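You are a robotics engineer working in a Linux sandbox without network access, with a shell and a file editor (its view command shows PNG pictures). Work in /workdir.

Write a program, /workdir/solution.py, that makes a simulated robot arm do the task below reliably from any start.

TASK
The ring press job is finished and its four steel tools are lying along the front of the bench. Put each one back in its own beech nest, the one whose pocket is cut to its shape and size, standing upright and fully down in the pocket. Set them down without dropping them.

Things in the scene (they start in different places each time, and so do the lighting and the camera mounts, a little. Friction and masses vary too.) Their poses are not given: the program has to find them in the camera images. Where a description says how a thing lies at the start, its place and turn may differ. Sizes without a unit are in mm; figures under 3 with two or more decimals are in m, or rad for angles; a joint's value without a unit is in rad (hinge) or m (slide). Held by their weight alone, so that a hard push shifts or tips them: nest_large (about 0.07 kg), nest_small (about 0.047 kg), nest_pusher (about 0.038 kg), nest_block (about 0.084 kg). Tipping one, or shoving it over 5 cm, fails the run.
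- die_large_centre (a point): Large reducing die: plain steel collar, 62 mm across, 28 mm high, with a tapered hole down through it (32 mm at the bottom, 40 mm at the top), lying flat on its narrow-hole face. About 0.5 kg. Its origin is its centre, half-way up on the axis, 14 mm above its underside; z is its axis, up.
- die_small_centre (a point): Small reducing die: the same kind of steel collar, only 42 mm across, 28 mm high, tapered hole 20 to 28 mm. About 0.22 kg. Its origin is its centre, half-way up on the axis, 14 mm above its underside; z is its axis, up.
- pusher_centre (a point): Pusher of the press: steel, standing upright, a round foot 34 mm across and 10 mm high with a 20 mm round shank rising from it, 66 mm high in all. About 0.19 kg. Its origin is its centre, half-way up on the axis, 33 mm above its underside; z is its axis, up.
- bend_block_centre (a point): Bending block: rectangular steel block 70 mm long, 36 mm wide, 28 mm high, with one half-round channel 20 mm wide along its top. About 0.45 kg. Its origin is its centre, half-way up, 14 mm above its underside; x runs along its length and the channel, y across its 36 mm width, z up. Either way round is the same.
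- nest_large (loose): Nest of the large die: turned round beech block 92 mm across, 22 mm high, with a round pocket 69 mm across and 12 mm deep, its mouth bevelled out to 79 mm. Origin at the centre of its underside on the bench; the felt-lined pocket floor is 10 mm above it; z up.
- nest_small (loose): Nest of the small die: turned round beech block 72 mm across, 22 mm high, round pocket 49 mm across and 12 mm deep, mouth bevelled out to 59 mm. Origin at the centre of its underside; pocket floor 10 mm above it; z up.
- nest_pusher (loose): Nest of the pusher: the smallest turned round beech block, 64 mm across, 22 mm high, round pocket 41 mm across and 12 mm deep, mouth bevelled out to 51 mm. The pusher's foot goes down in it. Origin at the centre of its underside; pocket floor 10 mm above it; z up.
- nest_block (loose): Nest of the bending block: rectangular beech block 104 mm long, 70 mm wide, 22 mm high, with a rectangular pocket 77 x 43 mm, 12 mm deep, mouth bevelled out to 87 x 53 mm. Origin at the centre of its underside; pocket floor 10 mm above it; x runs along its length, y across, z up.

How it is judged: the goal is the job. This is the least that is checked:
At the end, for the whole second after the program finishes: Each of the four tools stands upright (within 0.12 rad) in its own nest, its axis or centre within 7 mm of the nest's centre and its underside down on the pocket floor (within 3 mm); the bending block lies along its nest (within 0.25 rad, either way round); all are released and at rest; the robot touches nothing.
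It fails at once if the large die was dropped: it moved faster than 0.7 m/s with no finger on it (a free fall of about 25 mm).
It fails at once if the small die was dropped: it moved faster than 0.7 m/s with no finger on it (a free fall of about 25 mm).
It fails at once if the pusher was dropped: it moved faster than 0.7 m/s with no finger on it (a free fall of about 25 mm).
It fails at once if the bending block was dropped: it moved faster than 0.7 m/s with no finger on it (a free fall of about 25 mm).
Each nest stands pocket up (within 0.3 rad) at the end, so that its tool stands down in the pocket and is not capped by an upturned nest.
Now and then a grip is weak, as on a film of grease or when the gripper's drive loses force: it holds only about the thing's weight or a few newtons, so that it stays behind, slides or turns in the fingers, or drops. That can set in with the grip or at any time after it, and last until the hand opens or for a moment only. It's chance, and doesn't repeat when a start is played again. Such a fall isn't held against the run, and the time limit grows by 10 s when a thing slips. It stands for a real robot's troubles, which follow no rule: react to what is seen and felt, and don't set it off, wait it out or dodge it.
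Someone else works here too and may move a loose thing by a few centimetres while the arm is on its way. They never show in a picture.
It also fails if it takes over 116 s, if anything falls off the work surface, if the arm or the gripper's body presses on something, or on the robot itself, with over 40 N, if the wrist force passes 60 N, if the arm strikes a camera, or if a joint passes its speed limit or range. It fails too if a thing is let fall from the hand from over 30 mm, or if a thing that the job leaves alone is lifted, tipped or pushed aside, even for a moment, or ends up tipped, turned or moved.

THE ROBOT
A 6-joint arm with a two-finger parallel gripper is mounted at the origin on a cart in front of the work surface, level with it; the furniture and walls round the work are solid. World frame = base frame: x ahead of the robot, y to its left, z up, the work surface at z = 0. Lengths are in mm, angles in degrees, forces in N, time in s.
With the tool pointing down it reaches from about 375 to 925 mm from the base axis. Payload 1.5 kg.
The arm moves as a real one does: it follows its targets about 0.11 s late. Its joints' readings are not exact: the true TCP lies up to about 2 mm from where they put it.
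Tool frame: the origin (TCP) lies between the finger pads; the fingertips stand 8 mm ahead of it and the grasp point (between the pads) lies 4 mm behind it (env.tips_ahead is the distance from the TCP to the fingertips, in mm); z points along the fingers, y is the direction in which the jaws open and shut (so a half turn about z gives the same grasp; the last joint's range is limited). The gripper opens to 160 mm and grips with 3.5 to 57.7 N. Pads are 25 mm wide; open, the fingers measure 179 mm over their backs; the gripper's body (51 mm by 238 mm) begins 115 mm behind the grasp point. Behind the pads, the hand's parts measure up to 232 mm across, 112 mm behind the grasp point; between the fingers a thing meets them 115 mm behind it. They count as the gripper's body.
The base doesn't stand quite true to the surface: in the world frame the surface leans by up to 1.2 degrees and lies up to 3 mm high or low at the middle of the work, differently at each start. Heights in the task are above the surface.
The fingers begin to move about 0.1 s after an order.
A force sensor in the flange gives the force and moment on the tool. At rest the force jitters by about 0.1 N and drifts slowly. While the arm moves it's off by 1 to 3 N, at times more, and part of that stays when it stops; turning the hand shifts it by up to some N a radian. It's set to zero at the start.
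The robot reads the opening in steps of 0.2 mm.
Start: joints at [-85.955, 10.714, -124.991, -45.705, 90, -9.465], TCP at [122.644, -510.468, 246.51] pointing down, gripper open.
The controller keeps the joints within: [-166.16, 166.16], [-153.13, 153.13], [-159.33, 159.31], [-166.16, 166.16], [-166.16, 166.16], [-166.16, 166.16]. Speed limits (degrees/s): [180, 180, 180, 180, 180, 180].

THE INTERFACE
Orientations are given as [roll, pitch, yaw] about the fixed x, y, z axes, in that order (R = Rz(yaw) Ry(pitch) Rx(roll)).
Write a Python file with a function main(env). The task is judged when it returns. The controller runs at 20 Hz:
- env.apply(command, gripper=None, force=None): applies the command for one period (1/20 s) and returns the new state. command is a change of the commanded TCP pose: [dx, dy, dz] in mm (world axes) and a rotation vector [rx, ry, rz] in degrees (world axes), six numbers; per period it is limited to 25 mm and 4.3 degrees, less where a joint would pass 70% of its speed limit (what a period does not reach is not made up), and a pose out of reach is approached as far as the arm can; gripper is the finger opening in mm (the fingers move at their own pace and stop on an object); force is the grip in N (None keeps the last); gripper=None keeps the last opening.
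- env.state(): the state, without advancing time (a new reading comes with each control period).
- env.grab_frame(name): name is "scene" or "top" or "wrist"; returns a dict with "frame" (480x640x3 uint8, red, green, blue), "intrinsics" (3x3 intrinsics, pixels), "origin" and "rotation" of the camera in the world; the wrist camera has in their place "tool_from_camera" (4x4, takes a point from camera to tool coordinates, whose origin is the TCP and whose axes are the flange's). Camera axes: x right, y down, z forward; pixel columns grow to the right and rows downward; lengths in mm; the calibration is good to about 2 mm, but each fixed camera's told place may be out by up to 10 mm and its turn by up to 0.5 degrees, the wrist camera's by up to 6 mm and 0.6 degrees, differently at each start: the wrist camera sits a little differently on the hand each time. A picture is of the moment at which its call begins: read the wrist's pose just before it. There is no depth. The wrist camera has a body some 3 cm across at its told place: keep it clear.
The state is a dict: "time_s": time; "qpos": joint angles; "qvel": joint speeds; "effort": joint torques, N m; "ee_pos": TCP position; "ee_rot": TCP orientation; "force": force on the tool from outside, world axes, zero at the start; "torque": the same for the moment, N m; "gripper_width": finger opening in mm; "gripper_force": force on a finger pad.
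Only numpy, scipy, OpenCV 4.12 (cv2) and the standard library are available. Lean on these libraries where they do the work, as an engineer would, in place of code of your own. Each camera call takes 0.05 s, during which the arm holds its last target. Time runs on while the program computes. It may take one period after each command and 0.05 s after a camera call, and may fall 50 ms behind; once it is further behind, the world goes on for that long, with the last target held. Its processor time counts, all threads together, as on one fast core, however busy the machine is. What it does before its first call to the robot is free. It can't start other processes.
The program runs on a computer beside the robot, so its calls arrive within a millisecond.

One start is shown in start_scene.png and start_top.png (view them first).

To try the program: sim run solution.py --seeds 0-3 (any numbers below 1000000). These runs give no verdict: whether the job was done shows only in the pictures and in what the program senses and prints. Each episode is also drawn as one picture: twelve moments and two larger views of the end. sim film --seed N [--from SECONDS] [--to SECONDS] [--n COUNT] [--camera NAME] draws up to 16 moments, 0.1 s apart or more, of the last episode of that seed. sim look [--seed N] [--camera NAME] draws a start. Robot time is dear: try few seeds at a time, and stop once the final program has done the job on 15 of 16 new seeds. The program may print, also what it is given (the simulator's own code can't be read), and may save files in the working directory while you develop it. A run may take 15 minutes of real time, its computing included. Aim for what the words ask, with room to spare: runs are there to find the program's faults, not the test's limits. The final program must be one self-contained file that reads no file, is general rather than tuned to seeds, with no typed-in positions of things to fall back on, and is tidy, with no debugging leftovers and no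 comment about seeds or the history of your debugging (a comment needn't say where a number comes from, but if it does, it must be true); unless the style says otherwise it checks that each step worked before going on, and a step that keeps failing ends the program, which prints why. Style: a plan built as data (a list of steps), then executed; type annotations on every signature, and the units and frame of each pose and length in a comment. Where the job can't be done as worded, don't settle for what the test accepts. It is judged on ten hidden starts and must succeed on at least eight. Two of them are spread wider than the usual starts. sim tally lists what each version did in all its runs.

View /workdir/start_scene.png

View /workdir/start_top.png

```bash
cd /workdir; ls -la; sim --help; sim run --help; sim look --help; sim film --help; python3 -V; nproc
```

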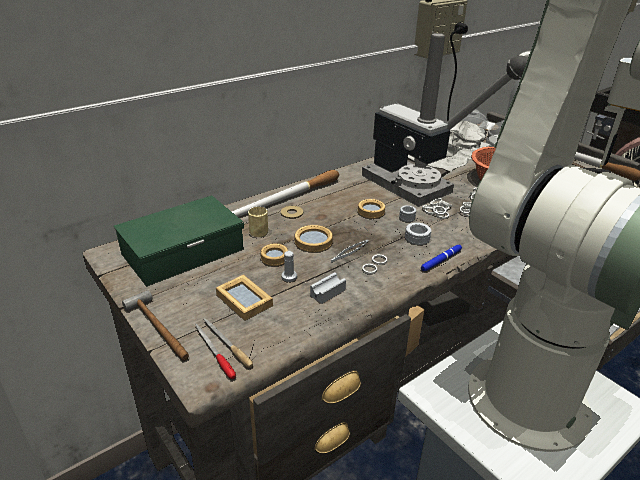

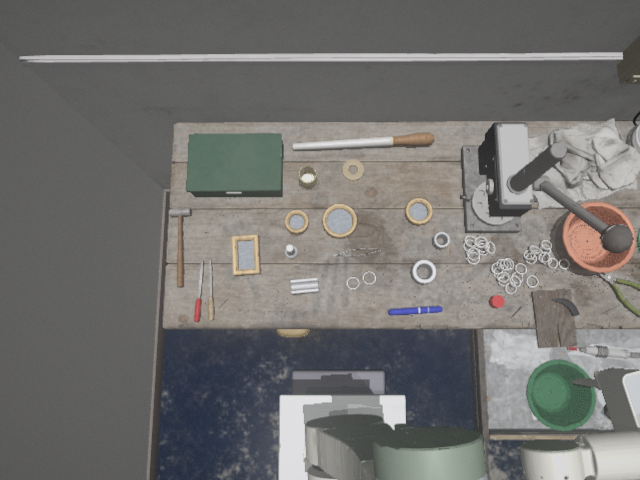

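```text
total 1000
drwxr-xr-x  3 agent agent   4096 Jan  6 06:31 .
drwxr-xr-x 23 root  root    4096 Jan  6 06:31 ..
drwxr-xr-x  2 agent agent   4096 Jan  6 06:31 pics
-rw-r--r--  1 agent agent 577857 Jan  1  1970 start_scene.png
-rw-r--r--  1 agent agent 427146 Jan  1  1970 start_top.png
usage: sim [-h] {run,look,film,tally} ...

positional arguments:
  {run,look,film,tally}

options:
  -h, --help            show this help message and exit
usage: sim run [-h] [--seeds SEEDS] [--film] program

positional arguments:
  program

options:
  -h, --help     show this help message and exit
  --seeds SEEDS
  --film
usage: sim look [-h] [--seed SEED] [--camera CAMERA]

options:
  -h, --help       show this help message and exit
  --seed SEED
  --camera CAMERA
usage: sim film [-h] [--seed SEED] [--from START] [--to STOP] [--n N]
                [--camera CAMERA]

options:
  -h, --help       show this help message and exit
  --seed SEED
  --from START
  --to STOP
  --n N
  --camera CAMERA
Python 3.13.15
4
```

```bash
cd /workdir; for s in 1 2 3 4 5 6; do sim look --seed $s --camera top; done; sim look --seed 1 --camera wrist; sim look --seed 1; ls pics; sim tally
```

```text
picture: /workdir/pics/look_1.png
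picture: /workdir/pics/look_2.png
picture: /workdir/pics/look_3.png
picture: /workdir/pics/look_4.png
picture: /workdir/pics/look_5.png
picture: /workdir/pics/look_6.png
picture: /workdir/pics/look_7.png
picture: /workdir/pics/look_8.png
look_1.png
look_2.png
look_3.png
look_4.png
look_5.png
look_6.png
look_7.png
look_8.png
no runs yet
```

```bash
cd /workdir; python3 -c "
import cv2,numpy as np
ims=[cv2.imread(f'pics/look_{i}.png') for i in range(1,9)]
print([i.shape for i in ims])
c=[cv2.resize(i[100:360,150:560],None,fx=2,fy=2,interpolation=cv2.INTER_CUBIC) for i in ims[:6]]
cv2.imwrite('m.png',np.vstack([np.hstack(c[i:i+2]) for i in (0,2,4)]))
cv2.imwrite('m2.png',np.hstack(ims[6:]))
"
```

View /workdir/m.png

View /workdir/m2.png

```text
[(480, 640, 3), (480, 640, 3), (480, 640, 3), (480, 640, 3), (480, 640, 3), (480, 640, 3), (480, 640, 3), (480, 640, 3)]
```

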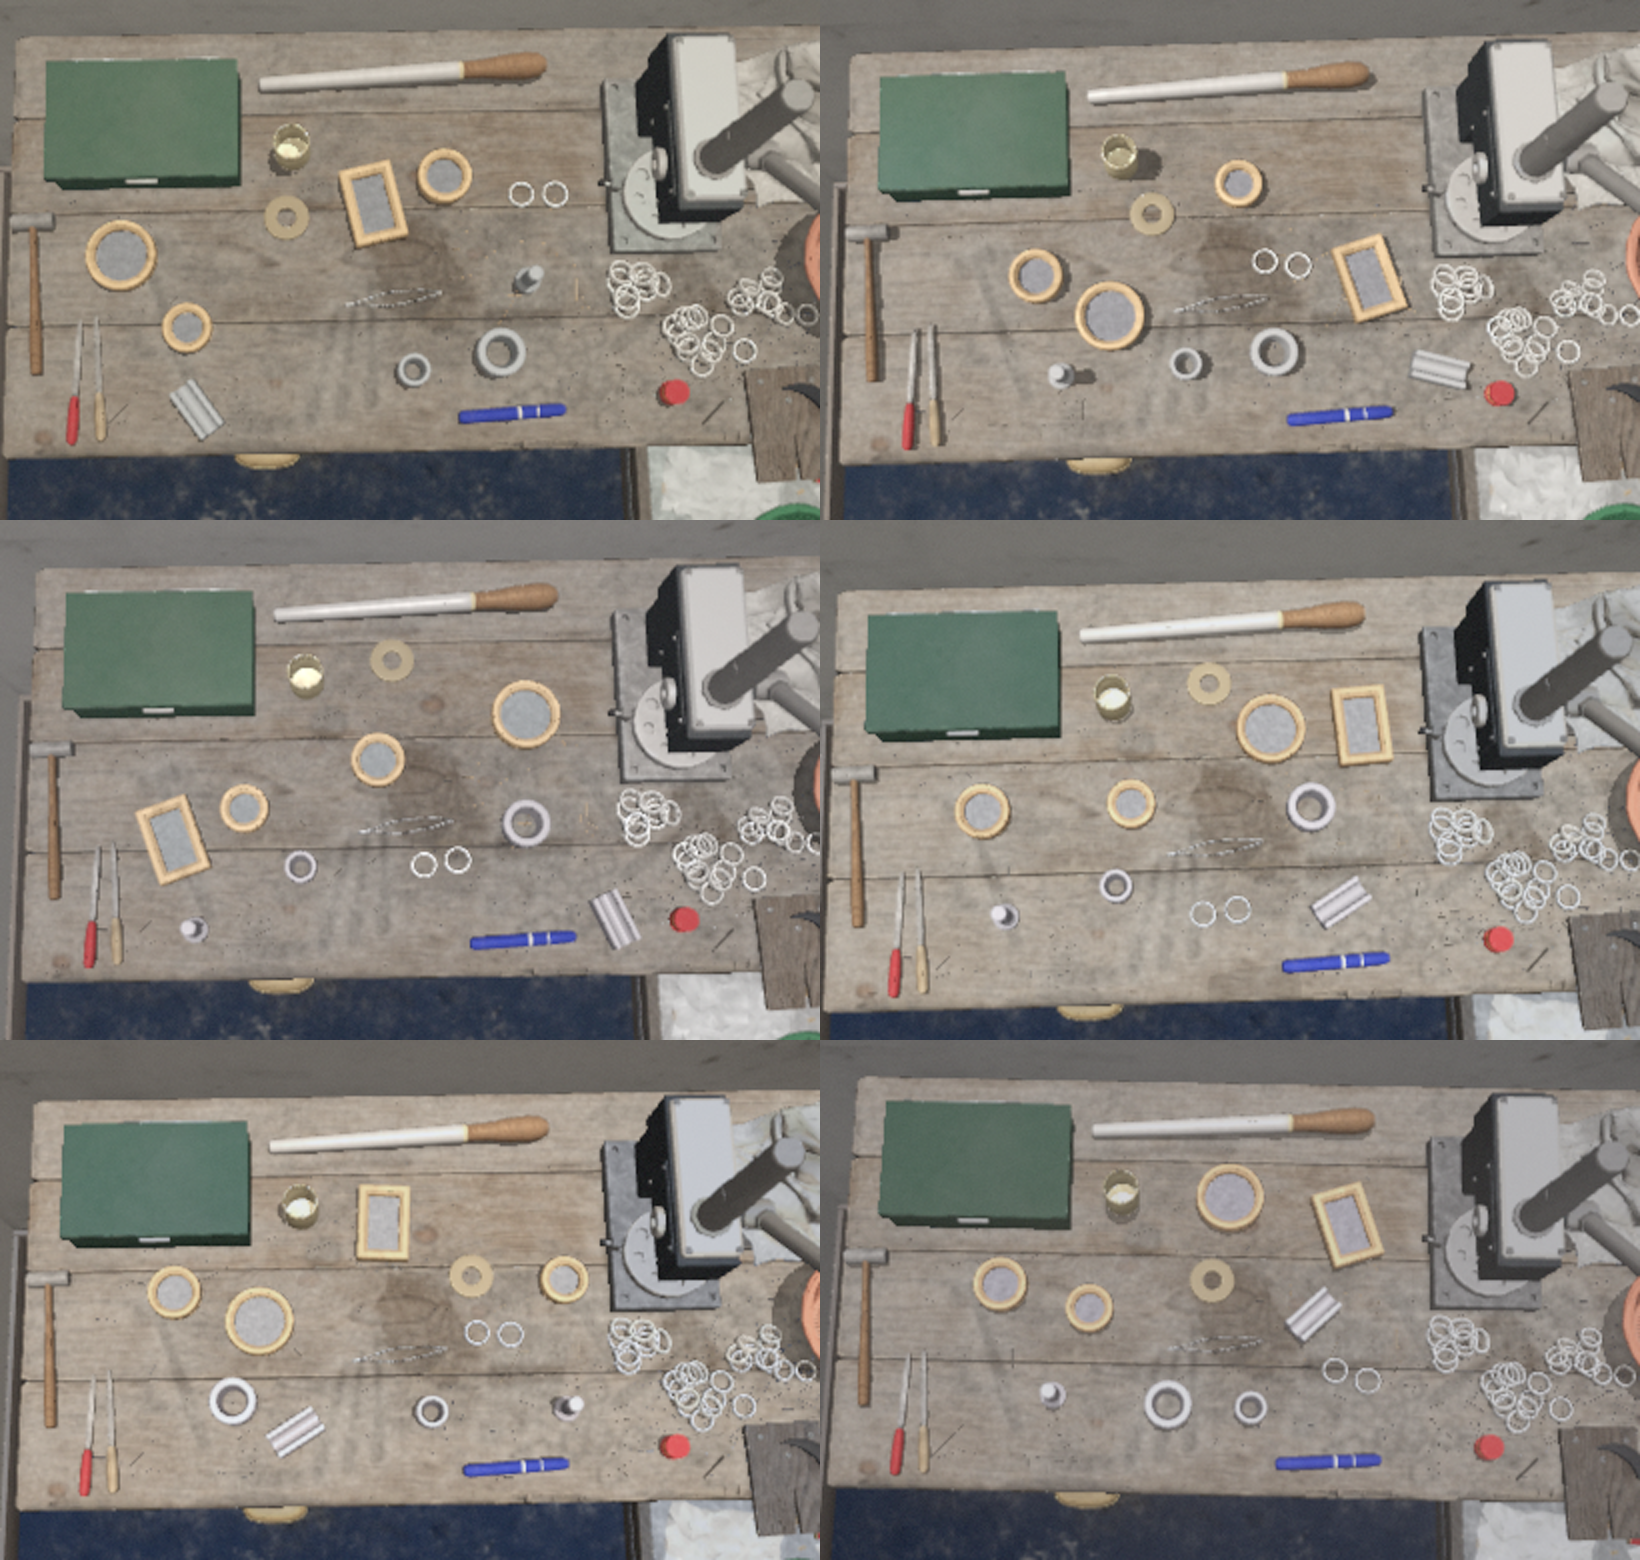

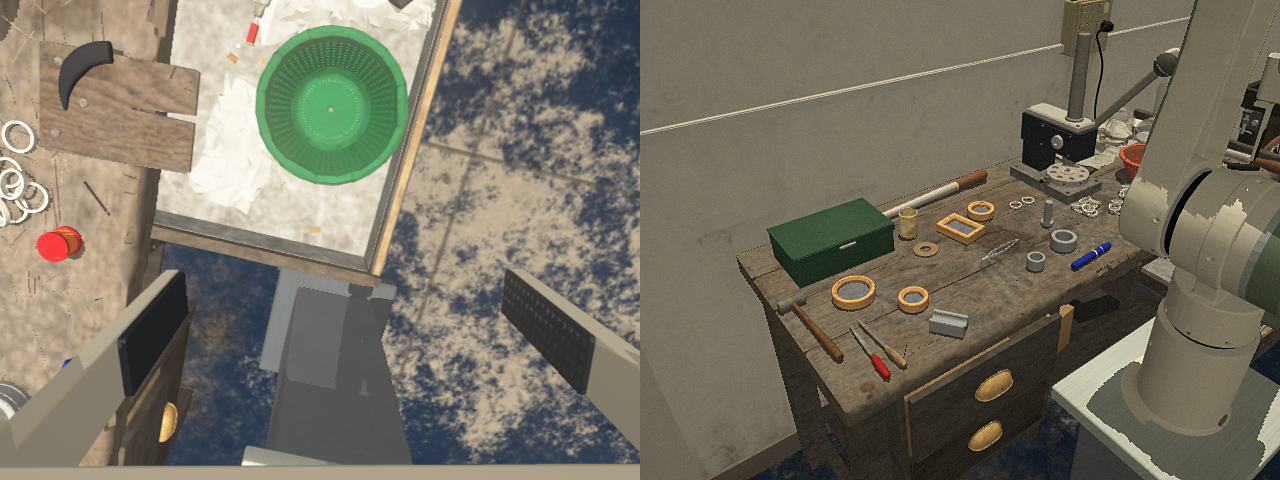

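```bash
cd /workdir; mkdir -p dev; cat > dev/probe0.py <<'E'
import numpy as np, pickle, cv2
def main(env):
    np.set_printoptions(precision=3, suppress=True)
    s=env.state(); print(s, env.tips_ahead, [a for a in dir(env) if not a.startswith('_')])
    d={}
    for n in ('top','scene','wrist'):
        f=env.grab_frame(n); d[n]=f
        print(n,{k:np.array(v) for k,v in f.items() if k!='frame'})
    d['state']=s
    pickle.dump(d,open('dev/p0.pkl','wb'))
E
sim run dev/probe0.py --seeds 1; ls dev pics
```

```text
seed 1: ran (1.45 s)
  peaks (forces smoothed over 0.04 s; joint_speed as a share of its limit): {'wrist_N': 0.03, 'joint_speed': 0.0}
  printed:
    {'time_s': 0.0, 'qpos': array([ -85.964,   10.715, -124.995,  -45.37 ,   89.996,   -9.465]), 'qvel': array([ 0.004,  0.013, -0.014,  0.003,  0.068,  0.039]), 'effort': array([  0.545, -34.144,  21.616,  -5.019,   0.044,   0.02 ]), 'ee_pos': array([ 122.436, -508.883,  245.262]), 'ee_rot': array([-179.948,    0.337,  -76.498]), 'force': array([0., 0., 0.]), 'torque': array([0.012, 0.008, 0.004]), 'gripper_force': 0.0, 'gripper_width': 159.98399999999998} 8.0 ['Unreachable', 'apply', 'grab_frame', 'state', 'tips_ahead']
    top {'intrinsics': array([[513.615,   0.   , 324.257],
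           [  0.   , 513.615, 241.814],
           [  0.   ,   0.   ,   1.   ]]), 'origin': array([ 344.391,   36.55 , 1344.156]), 'rotation': array([-172.209,   -0.15 ,  -91.084])}
    scene {'intrinsics': array([[525.005,   0.   , 320.571],
           [  0.   , 525.005, 236.381],
           [  0.   ,   0.   ,   1.   ]]), 'origin': array([-235.691,  659.332,  726.264]), 'rotation': array([-124.025,   -0.254, -127.261])}
    wrist {'intrinsics': array([[418.784,   0.   , 317.926],
           [  0.   , 418.784, 229.335],
           [  0.   ,   0.   ,   1.   ]]), 'tool_from_camera': array([[  -0.001,   -0.966,   -0.26 ,   83.121],
           [   1.   ,   -0.001,    0.001,  -16.296],
           [  -0.001,   -0.26 ,    0.966, -191.476],
           [   0.   ,    0.   ,    0.   ,    1.   ]])}
1 run
dev:
p0.pkl
probe0.py

pics:
look_1.png
look_2.png
look_3.png
look_4.png
look_5.png
look_6.png
look_7.png
look_8.png
```

```bash
cd /workdir; cat > dev/geo.py <<'E'
import numpy as np, pickle
from scipy.spatial.transform import Rotation as Ro
d=pickle.load(open('dev/p0.pkl','rb'))['top']
K=d['intrinsics'];R=Ro.from_euler('xyz',d['rotation'],degrees=True).as_matrix();o=np.array(d['origin'])
def bp(u,v,z):
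    r=R@np.linalg.inv(K)@[u,v,1]; return o+r*(z-o[2])/r[2]
for n,(u,v,z) in dict(nl=(120,255,22),npu=(186,328,22),nb=(373,204,22),ns=(444,176,22),pu=(535,272,66),dl=(501,352,28),ds=(414,370,28),bl=(196,410,28),press=(606,250,0),edge=(400,452,0),cap=(676,392,10)).items():
    print(n,bp(150+u/2,100+v/2,z).round())
E
python3 dev/geo.py
```

```text
nl [568. 327.  22.]
npu [471. 241.  22.]
nb [630.  -4.  22.]
ns [666. -99.  22.]
pu [ 530. -205.   66.]
dl [ 432. -164.   28.]
ds [411. -52.  28.]
bl [366. 227.  28.]
press [ 567. -313.    0.]
edge [307. -33.   0.]
cap [ 378. -391.   10.]
```

```bash
cd /workdir; cat > dev/probe1.py <<'E'
import numpy as np, pickle, cv2, time
from scipy.spatial.transform import Rotation as Ro
def main(env):
    np.set_printoptions(precision=2, suppress=True)
    s=env.state()
    cp=np.array(s['ee_pos']); cR=Ro.from_euler('xyz',s['ee_rot'],degrees=True)
    log=[];shots=[]
    st={'p':cp,'R':cR}
    def go(p,yaw,g=None,f=None,v=300,settle=8):
        p=np.array(p,float);R=Ro.from_euler('xyz',[180,0,yaw],degrees=True)
        rv=(R*st['R'].inv()).as_rotvec(degrees=True);dp=p-st['p']
        T=max(1.57*np.linalg.norm(dp)/v,1.57*np.linalg.norm(rv)/80,0.3);n=int(T*20)+1
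        u=0.5-0.5*np.cos(np.pi*np.arange(n+1)/n)
        for k in np.diff(u):
            log.append(env.apply(list(dp*k)+list(rv*k),gripper=g,force=f))
        for k in range(settle): log.append(env.apply([0]*6))
        st['p']=p;st['R']=R
        s=env.state();print(round(s['time_s'],2),p,yaw,np.array(s['ee_pos']),np.array(s['ee_rot']),np.array(s['qpos']),np.array(s['force']),s['gripper_width'])
    def shot():
        s=env.state();f=env.grab_frame('wrist');shots.append((s,f))
    fixed={n:env.grab_frame(n) for n in('top','scene')}
    go([330,-330,260],-45,settle=0)
    go([430,-130,260],0);shot()
    go([450,180,260],0);shot()
    go([500,200,200],80);shot()
    go([471,241,100],80,g=60);shot()
    go([366,227,90],30,g=60);shot()
    go([411,-52,90],-40,g=70);shot()
    go([432,-164,90],-60,g=90);shot()
    go([432,-164,120],-60,g=90,settle=0)
    go([520,-195,120],-60,g=50);shot()
    go([520,-100,140],30,g=160);shot()
    go([630,-4,90],60,g=20);shot()
    fixed2={n:env.grab_frame(n) for n in('top','scene')}
    pickle.dump((fixed,fixed2,shots,log),open('dev/p1.pkl','wb'))
E
sim run dev/probe1.py --seeds 1; python3 -c "
import pickle,cv2,numpy as np
f,f2,sh,log=pickle.load(open('dev/p1.pkl','rb'))
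ims=[s[1]['frame'][...,::-1] for s in sh]+[f2['top']['frame'][...,::-1],f2['scene']['frame'][...,::-1]]
cv2.imwrite('m.png',np.vstack([np.hstack(ims[i:i+3]) for i in (0,3,6,9)]))
"
```

View /workdir/m.png

```text
seed 1: ran (19.1 s)
  peaks (forces smoothed over 0.04 s; joint_speed as a share of its limit): {'wrist_N': 2.54, 'joint_speed': 0.45}
  printed:
    1.55 [ 330. -330.  260.] -45 [ 327.82 -332.62  261.65] [179.99  -0.42 -45.27] [ -56.11    1.48 -132.66  -44.56   90.07  -10.83] [2.24 3.01 0.13] 159.98399999999998
    3.15 [ 430. -130.  260.] 0 [ 430.03 -131.52  261.19] [179.95  -0.32   0.01] [ -28.14   -0.84 -135.02  -44.49   90.11  -28.15] [1.22 5.28 0.3 ] 159.98399999999998
    5.25 [450. 180. 260.] 0 [450.11 178.26 261.27] [179.94  -0.34  -0.  ] [  11.41    3.84 -130.13  -44.29   89.87   11.41] [ 1.27  5.12 -0.01] 159.98399999999998
    7.3 [500. 200. 200.] 80 [500.49 198.36 201.12] [179.95  -0.33  80.  ] [  12.25   17.99 -126.48  -54.64   90.28  -67.75] [-3.77  7.18 -0.17] 159.98399999999998
    8.35 [471. 241. 100.] 80 [472.28 240.1  102.57] [179.79  -0.44  80.04] [  17.42   33.18 -132.24  -75.81   90.29  -62.62] [-3.73  7.53  0.01] 59.994
    9.8 [366. 227.  90.] 30 [367.01 225.51  91.69] [179.94  -0.42  29.98] [  20.     33.35 -149.67  -93.45   90.01   -9.98] [-0.12  6.94  0.83] 59.994
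    11.75 [411. -52.  90.] -40 [410.97 -53.48  91.17] [179.93  -0.32 -39.99] [ -19.32   33.7  -152.41  -96.38   89.82   20.66] [ 1.86  2.81 -0.09] 70.092
    12.8 [ 432. -164.   90.] -60 [ 431.98 -165.24   91.24] [179.94  -0.32 -59.97] [ -31.57   33.29 -143.94  -87.48   89.79   28.4 ] [0.97 1.47 0.61] 90.08999999999999
    13.2 [ 432. -164.  120.] -60 [ 431.68 -164.84  114.41] [179.92  -0.28 -59.95] [ -31.55   27.93 -143.5   -81.64   89.8    28.4 ] [0.73 1.53 1.57] 90.08999999999999
    14.1 [ 520. -195.  120.] -60 [ 518.91 -195.75  120.19] [179.87  -0.18 -59.99] [ -29.52   31.49 -127.18  -68.76   89.79   30.46] [ 0.48  1.51 -0.  ] 50.094
    16.35 [ 520. -100.  140.] 30 [ 520.43 -101.7   141.68] [179.9   -0.37  30.01] [ -20.54   26.41 -131.03  -67.76   90.22  -50.55] [-0.15  6.31  0.29] 159.98399999999998
    17.65 [630.  -4.  90.] 60 [629.72  -5.25  91.01] [179.99  -0.33  60.03] [  -8.49   40.5  -114.06  -64.69   90.3   -68.52] [-2.18  7.87 -0.26] 19.997999999999998
seed 1 drawn, picture: /workdir/pics/film_2_1.png
1 run
```

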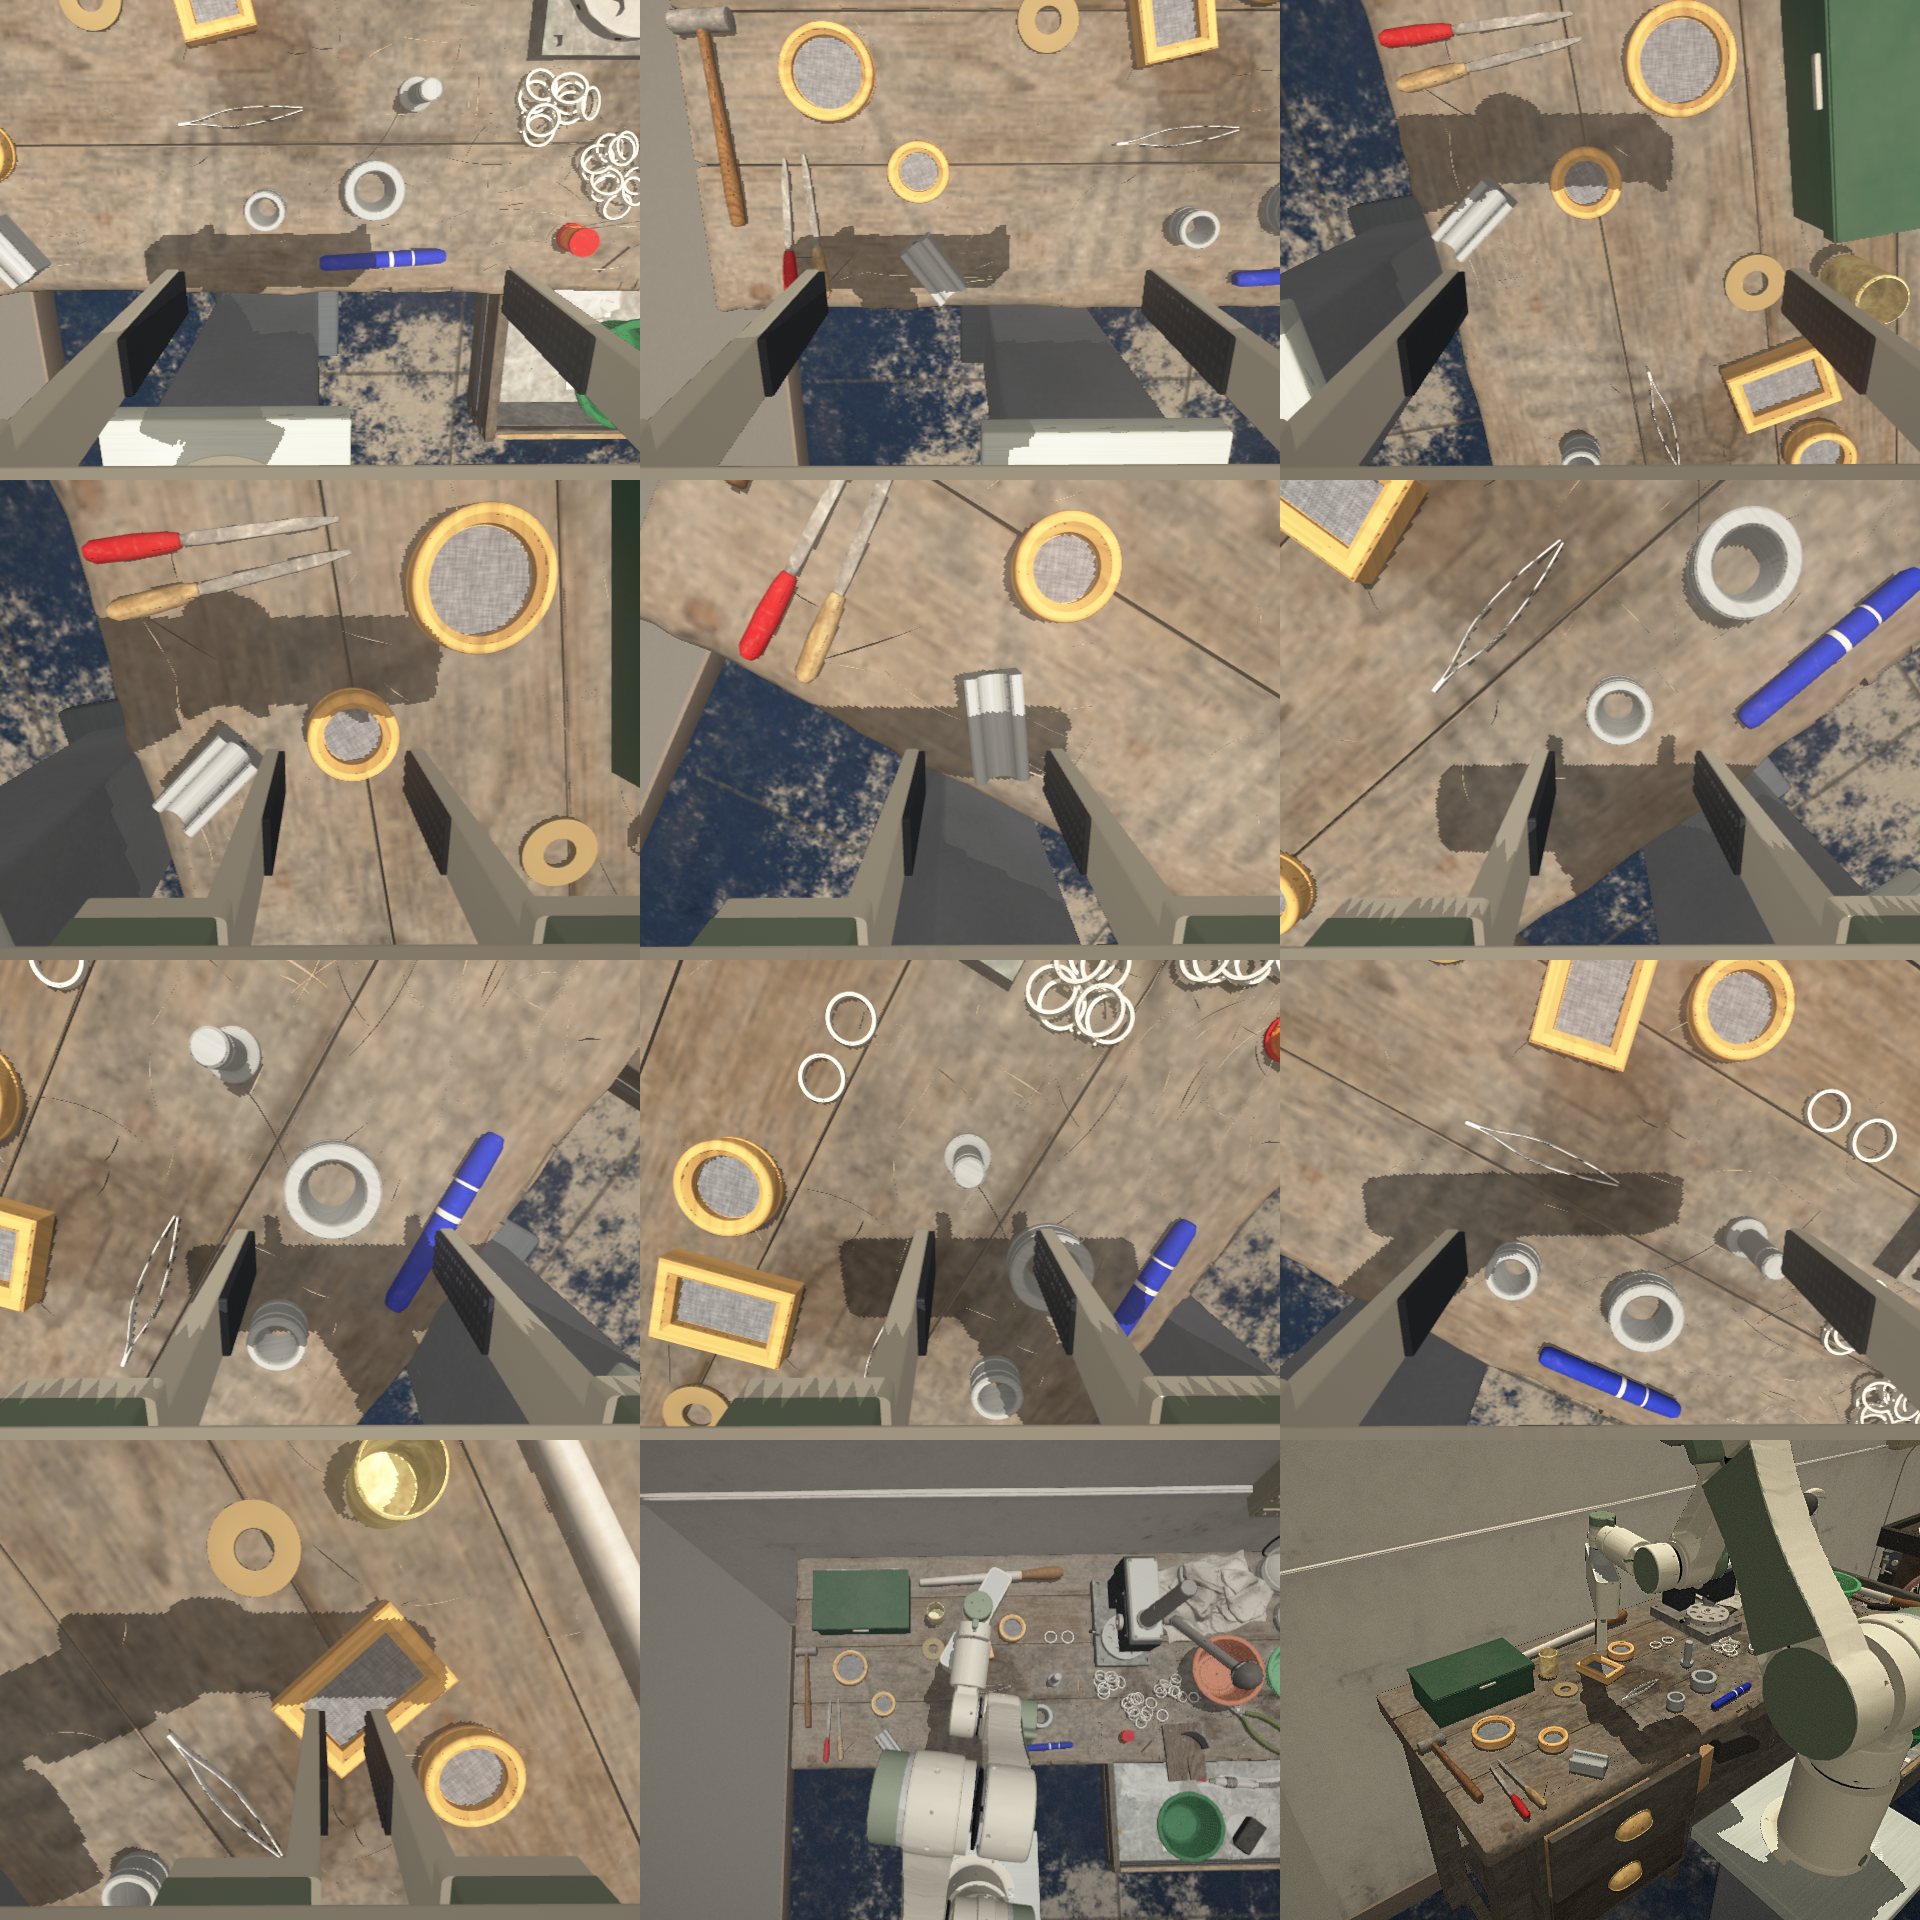

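```bash
cd /workdir; python3 -c "
import pickle,cv2,numpy as np
np.set_printoptions(precision=2,suppress=True,linewidth=200)
f,f2,sh,log=pickle.load(open('dev/p1.pkl','rb'))
def ch(im):
    im=im.astype(np.float32)+4
    s=np.log(im[...,0]/im[...,2])
    return cv2.applyColorMap(np.clip((s+0.1)*230,0,255).astype(np.uint8),cv2.COLORMAP_TURBO)
ims=[ch(s[1]['frame']) for s in sh]+[ch(f['top']['frame']),ch(f['scene']['frame'])]
cv2.imwrite('m.png',np.vstack([np.hstack(ims[i:i+3]) for i in (0,3,6,9)]))
for s in log[:3]+log[48:62]+log[125:145]: print(round(s['time_s'],2),np.array(s['ee_pos']),np.array(s['ee_rot']),np.array(s['force']),s['gripper_width'])
for s in log[140:165]: print(round(s['time_s'],2),s['gripper_width'],np.array(s['force']))
a=sh[4][1]['frame'][170:420,220:480,::-1];b=sh[6][1]['frame'][40:290,170:430,::-1]
cv2.imwrite('m2.png',cv2.resize(np.hstack([a,b]),None,fx=3.5,fy=3.5,interpolation=cv2.INTER_NEAREST))
"
```

View /workdir/m.png

View /workdir/m2.png

```text
0.15 [ 122.44 -508.9   245.28] [-179.95    0.33  -76.5 ] [ 0.09 -0.    0.01] 159.98399999999998
0.2 [ 122.42 -508.88  245.33] [-179.95    0.33  -76.5 ] [-0.16 -0.14 -0.39] 159.98399999999998
0.25 [ 122.79 -508.77  245.67] [-179.98    0.3   -76.42] [-0.79 -0.31 -0.97] 159.98399999999998
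2.55 [ 414.65 -160.61  261.36] [179.96  -0.36  -6.71] [ 1.78  5.73 -0.79] 159.98399999999998
2.6 [ 419.   -151.92  261.41] [179.96  -0.37  -4.76] [1.29 6.26 0.25] 159.98399999999998
2.65 [ 422.67 -144.59  261.42] [179.96  -0.37  -3.12] [2.21 5.93 0.96] 159.98399999999998
2.7 [ 425.56 -138.72  261.37] [179.97  -0.36  -1.82] [1.69 5.44 0.73] 159.98399999999998
2.75 [ 427.71 -134.52  261.34] [179.97  -0.36  -0.87] [2.07 5.76 0.66] 159.98399999999998
2.8 [ 429.08 -132.15  261.31] [179.97  -0.35  -0.31] [1.6  6.19 0.4 ] 159.98399999999998
2.85 [ 429.69 -131.32  261.27] [179.96  -0.34  -0.07] [1.81 5.69 0.26] 159.98399999999998
2.9 [ 429.82 -131.38  261.22] [179.95  -0.33  -0.02] [ 1.05  5.26 -0.11] 159.98399999999998
2.95 [ 429.86 -131.46  261.18] [179.95  -0.32  -0.  ] [ 0.94  5.   -0.09] 159.98399999999998
3.0 [ 429.91 -131.42  261.17] [179.95  -0.32   0.01] [0.6  5.22 0.24] 159.98399999999998
3.05 [ 429.95 -131.49  261.18] [179.95  -0.32   0.01] [1.1  5.03 0.18] 159.98399999999998
3.1 [ 430.   -131.48  261.19] [179.95  -0.32   0.01] [0.76 5.37 0.42] 159.98399999999998
3.15 [ 430.03 -131.52  261.19] [179.95  -0.32   0.01] [1.22 5.28 0.3 ] 159.98399999999998
3.25 [ 430.08 -131.54  261.19] [179.95  -0.32   0.01] [1.46 5.38 0.05] 159.98399999999998
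6.5 [489.05 193.1  213.74] [-179.96   -0.21   61.9 ] [-1.96  7.09 -0.18] 159.98399999999998
6.55 [491.02 193.88 211.31] [-179.94   -0.21   65.04] [-2.44  9.15  0.78] 159.98399999999998
6.6 [492.84 194.6  209.07] [-179.93   -0.21   67.93] [-2.57  7.96 -0.45] 159.98399999999998
6.65 [494.48 195.26 207.04] [-179.92   -0.21   70.55] [-2.83  7.51  0.28] 159.98399999999998
6.7 [495.95 195.84 205.23] [-179.91   -0.22   72.88] [-4.32  6.15  0.7 ] 159.98399999999998
6.75 [497.21 196.34 203.68] [-179.91   -0.22   74.89] [-2.78  7.66  0.4 ] 159.98399999999998
6.8 [498.26 196.77 202.38] [-179.9    -0.22   76.57] [-3.28  8.3  -1.01] 159.98399999999998
6.85 [499.09 197.1  201.35] [-179.89   -0.23   77.89] [-3.41  8.39 -0.43] 159.98399999999998
6.9 [499.69 197.34 200.6 ] [-179.89   -0.23   78.84] [-3.29  7.64 -0.37] 159.98399999999998
6.95 [500.05 197.51 200.18] [-179.89   -0.24   79.43] [-3.48  8.07  0.27] 159.98399999999998
7.0 [500.17 197.68 200.17] [-179.92   -0.25   79.73] [-3.03  7.68  0.34] 159.98399999999998
7.05 [500.33 197.91 200.45] [-179.96   -0.28   79.87] [-2.83  7.32  0.02] 159.98399999999998
7.1 [500.44 198.06 200.52] [-179.98   -0.29   79.93] [-3.21  7.33  0.27] 159.98399999999998
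7.15 [500.28 198.08 200.47] [-179.97   -0.29   79.96] [-3.57  7.37  0.18] 159.98399999999998
7.2 [500.36 198.23 200.7 ] [-179.99   -0.3    79.98] [-3.7   7.26  0.04] 159.98399999999998
7.25 [500.5  198.3  200.98] [179.97  -0.32  79.99] [-3.76  7.25  0.24] 159.98399999999998
7.3 [500.49 198.36 201.12] [179.95  -0.33  80.  ] [-3.77  7.18 -0.17] 159.98399999999998
7.4 [500.56 198.44 201.35] [179.93  -0.34  80.01] [-3.47  7.14  0.13] 159.98399999999998
7.45 [500.88 198.66 201.56] [179.83  -0.37  80.02] [-3.73  7.05  0.35] 159.98399999999998
7.5 [501.71 199.81 201.3 ] [179.54  -0.48  79.99] [-3.44  6.73  2.74] 155.628
7.25 159.98399999999998 [-3.76  7.25  0.24]
7.3 159.98399999999998 [-3.77  7.18 -0.17]
7.4 159.98399999999998 [-3.47  7.14  0.13]
7.45 159.98399999999998 [-3.73  7.05  0.35]
7.5 155.628 [-3.44  6.73  2.74]
7.55 147.51 [-3.    6.2   2.89]
7.6 138.006 [-2.95  7.07  1.67]
7.65 128.106 [-3.65  5.96  1.82]
7.7 118.00799999999998 [-3.4   6.35  1.68]
7.75 107.91 [-3.84  5.81  2.07]
7.8 97.812 [-4.61  7.24  1.84]
7.85 87.51599999999999 [-4.7   8.98 -0.56]
7.9 77.418 [-4.22  8.2  -0.66]
7.95 67.518 [-2.48  8.36 -0.48]
8.0 62.568 [-4.24  8.78 -1.24]
8.05 60.983999999999995 [-4.53  8.6  -1.74]
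8.1 60.39 [-4.2   7.66  0.  ]
8.15 60.19199999999999 [-2.51  7.84  1.06]
8.2 59.994 [-3.16  8.11  0.01]
8.25 59.994 [-3.83  8.01 -0.12]
8.3 59.994 [-3.56  7.61  0.52]
8.35 59.994 [-3.73  7.53  0.01]
8.45 59.994 [-3.4   7.84 -0.13]
8.5 59.994 [-2.89  7.89  0.15]
8.55 59.994 [-2.96  8.34  0.41]
```

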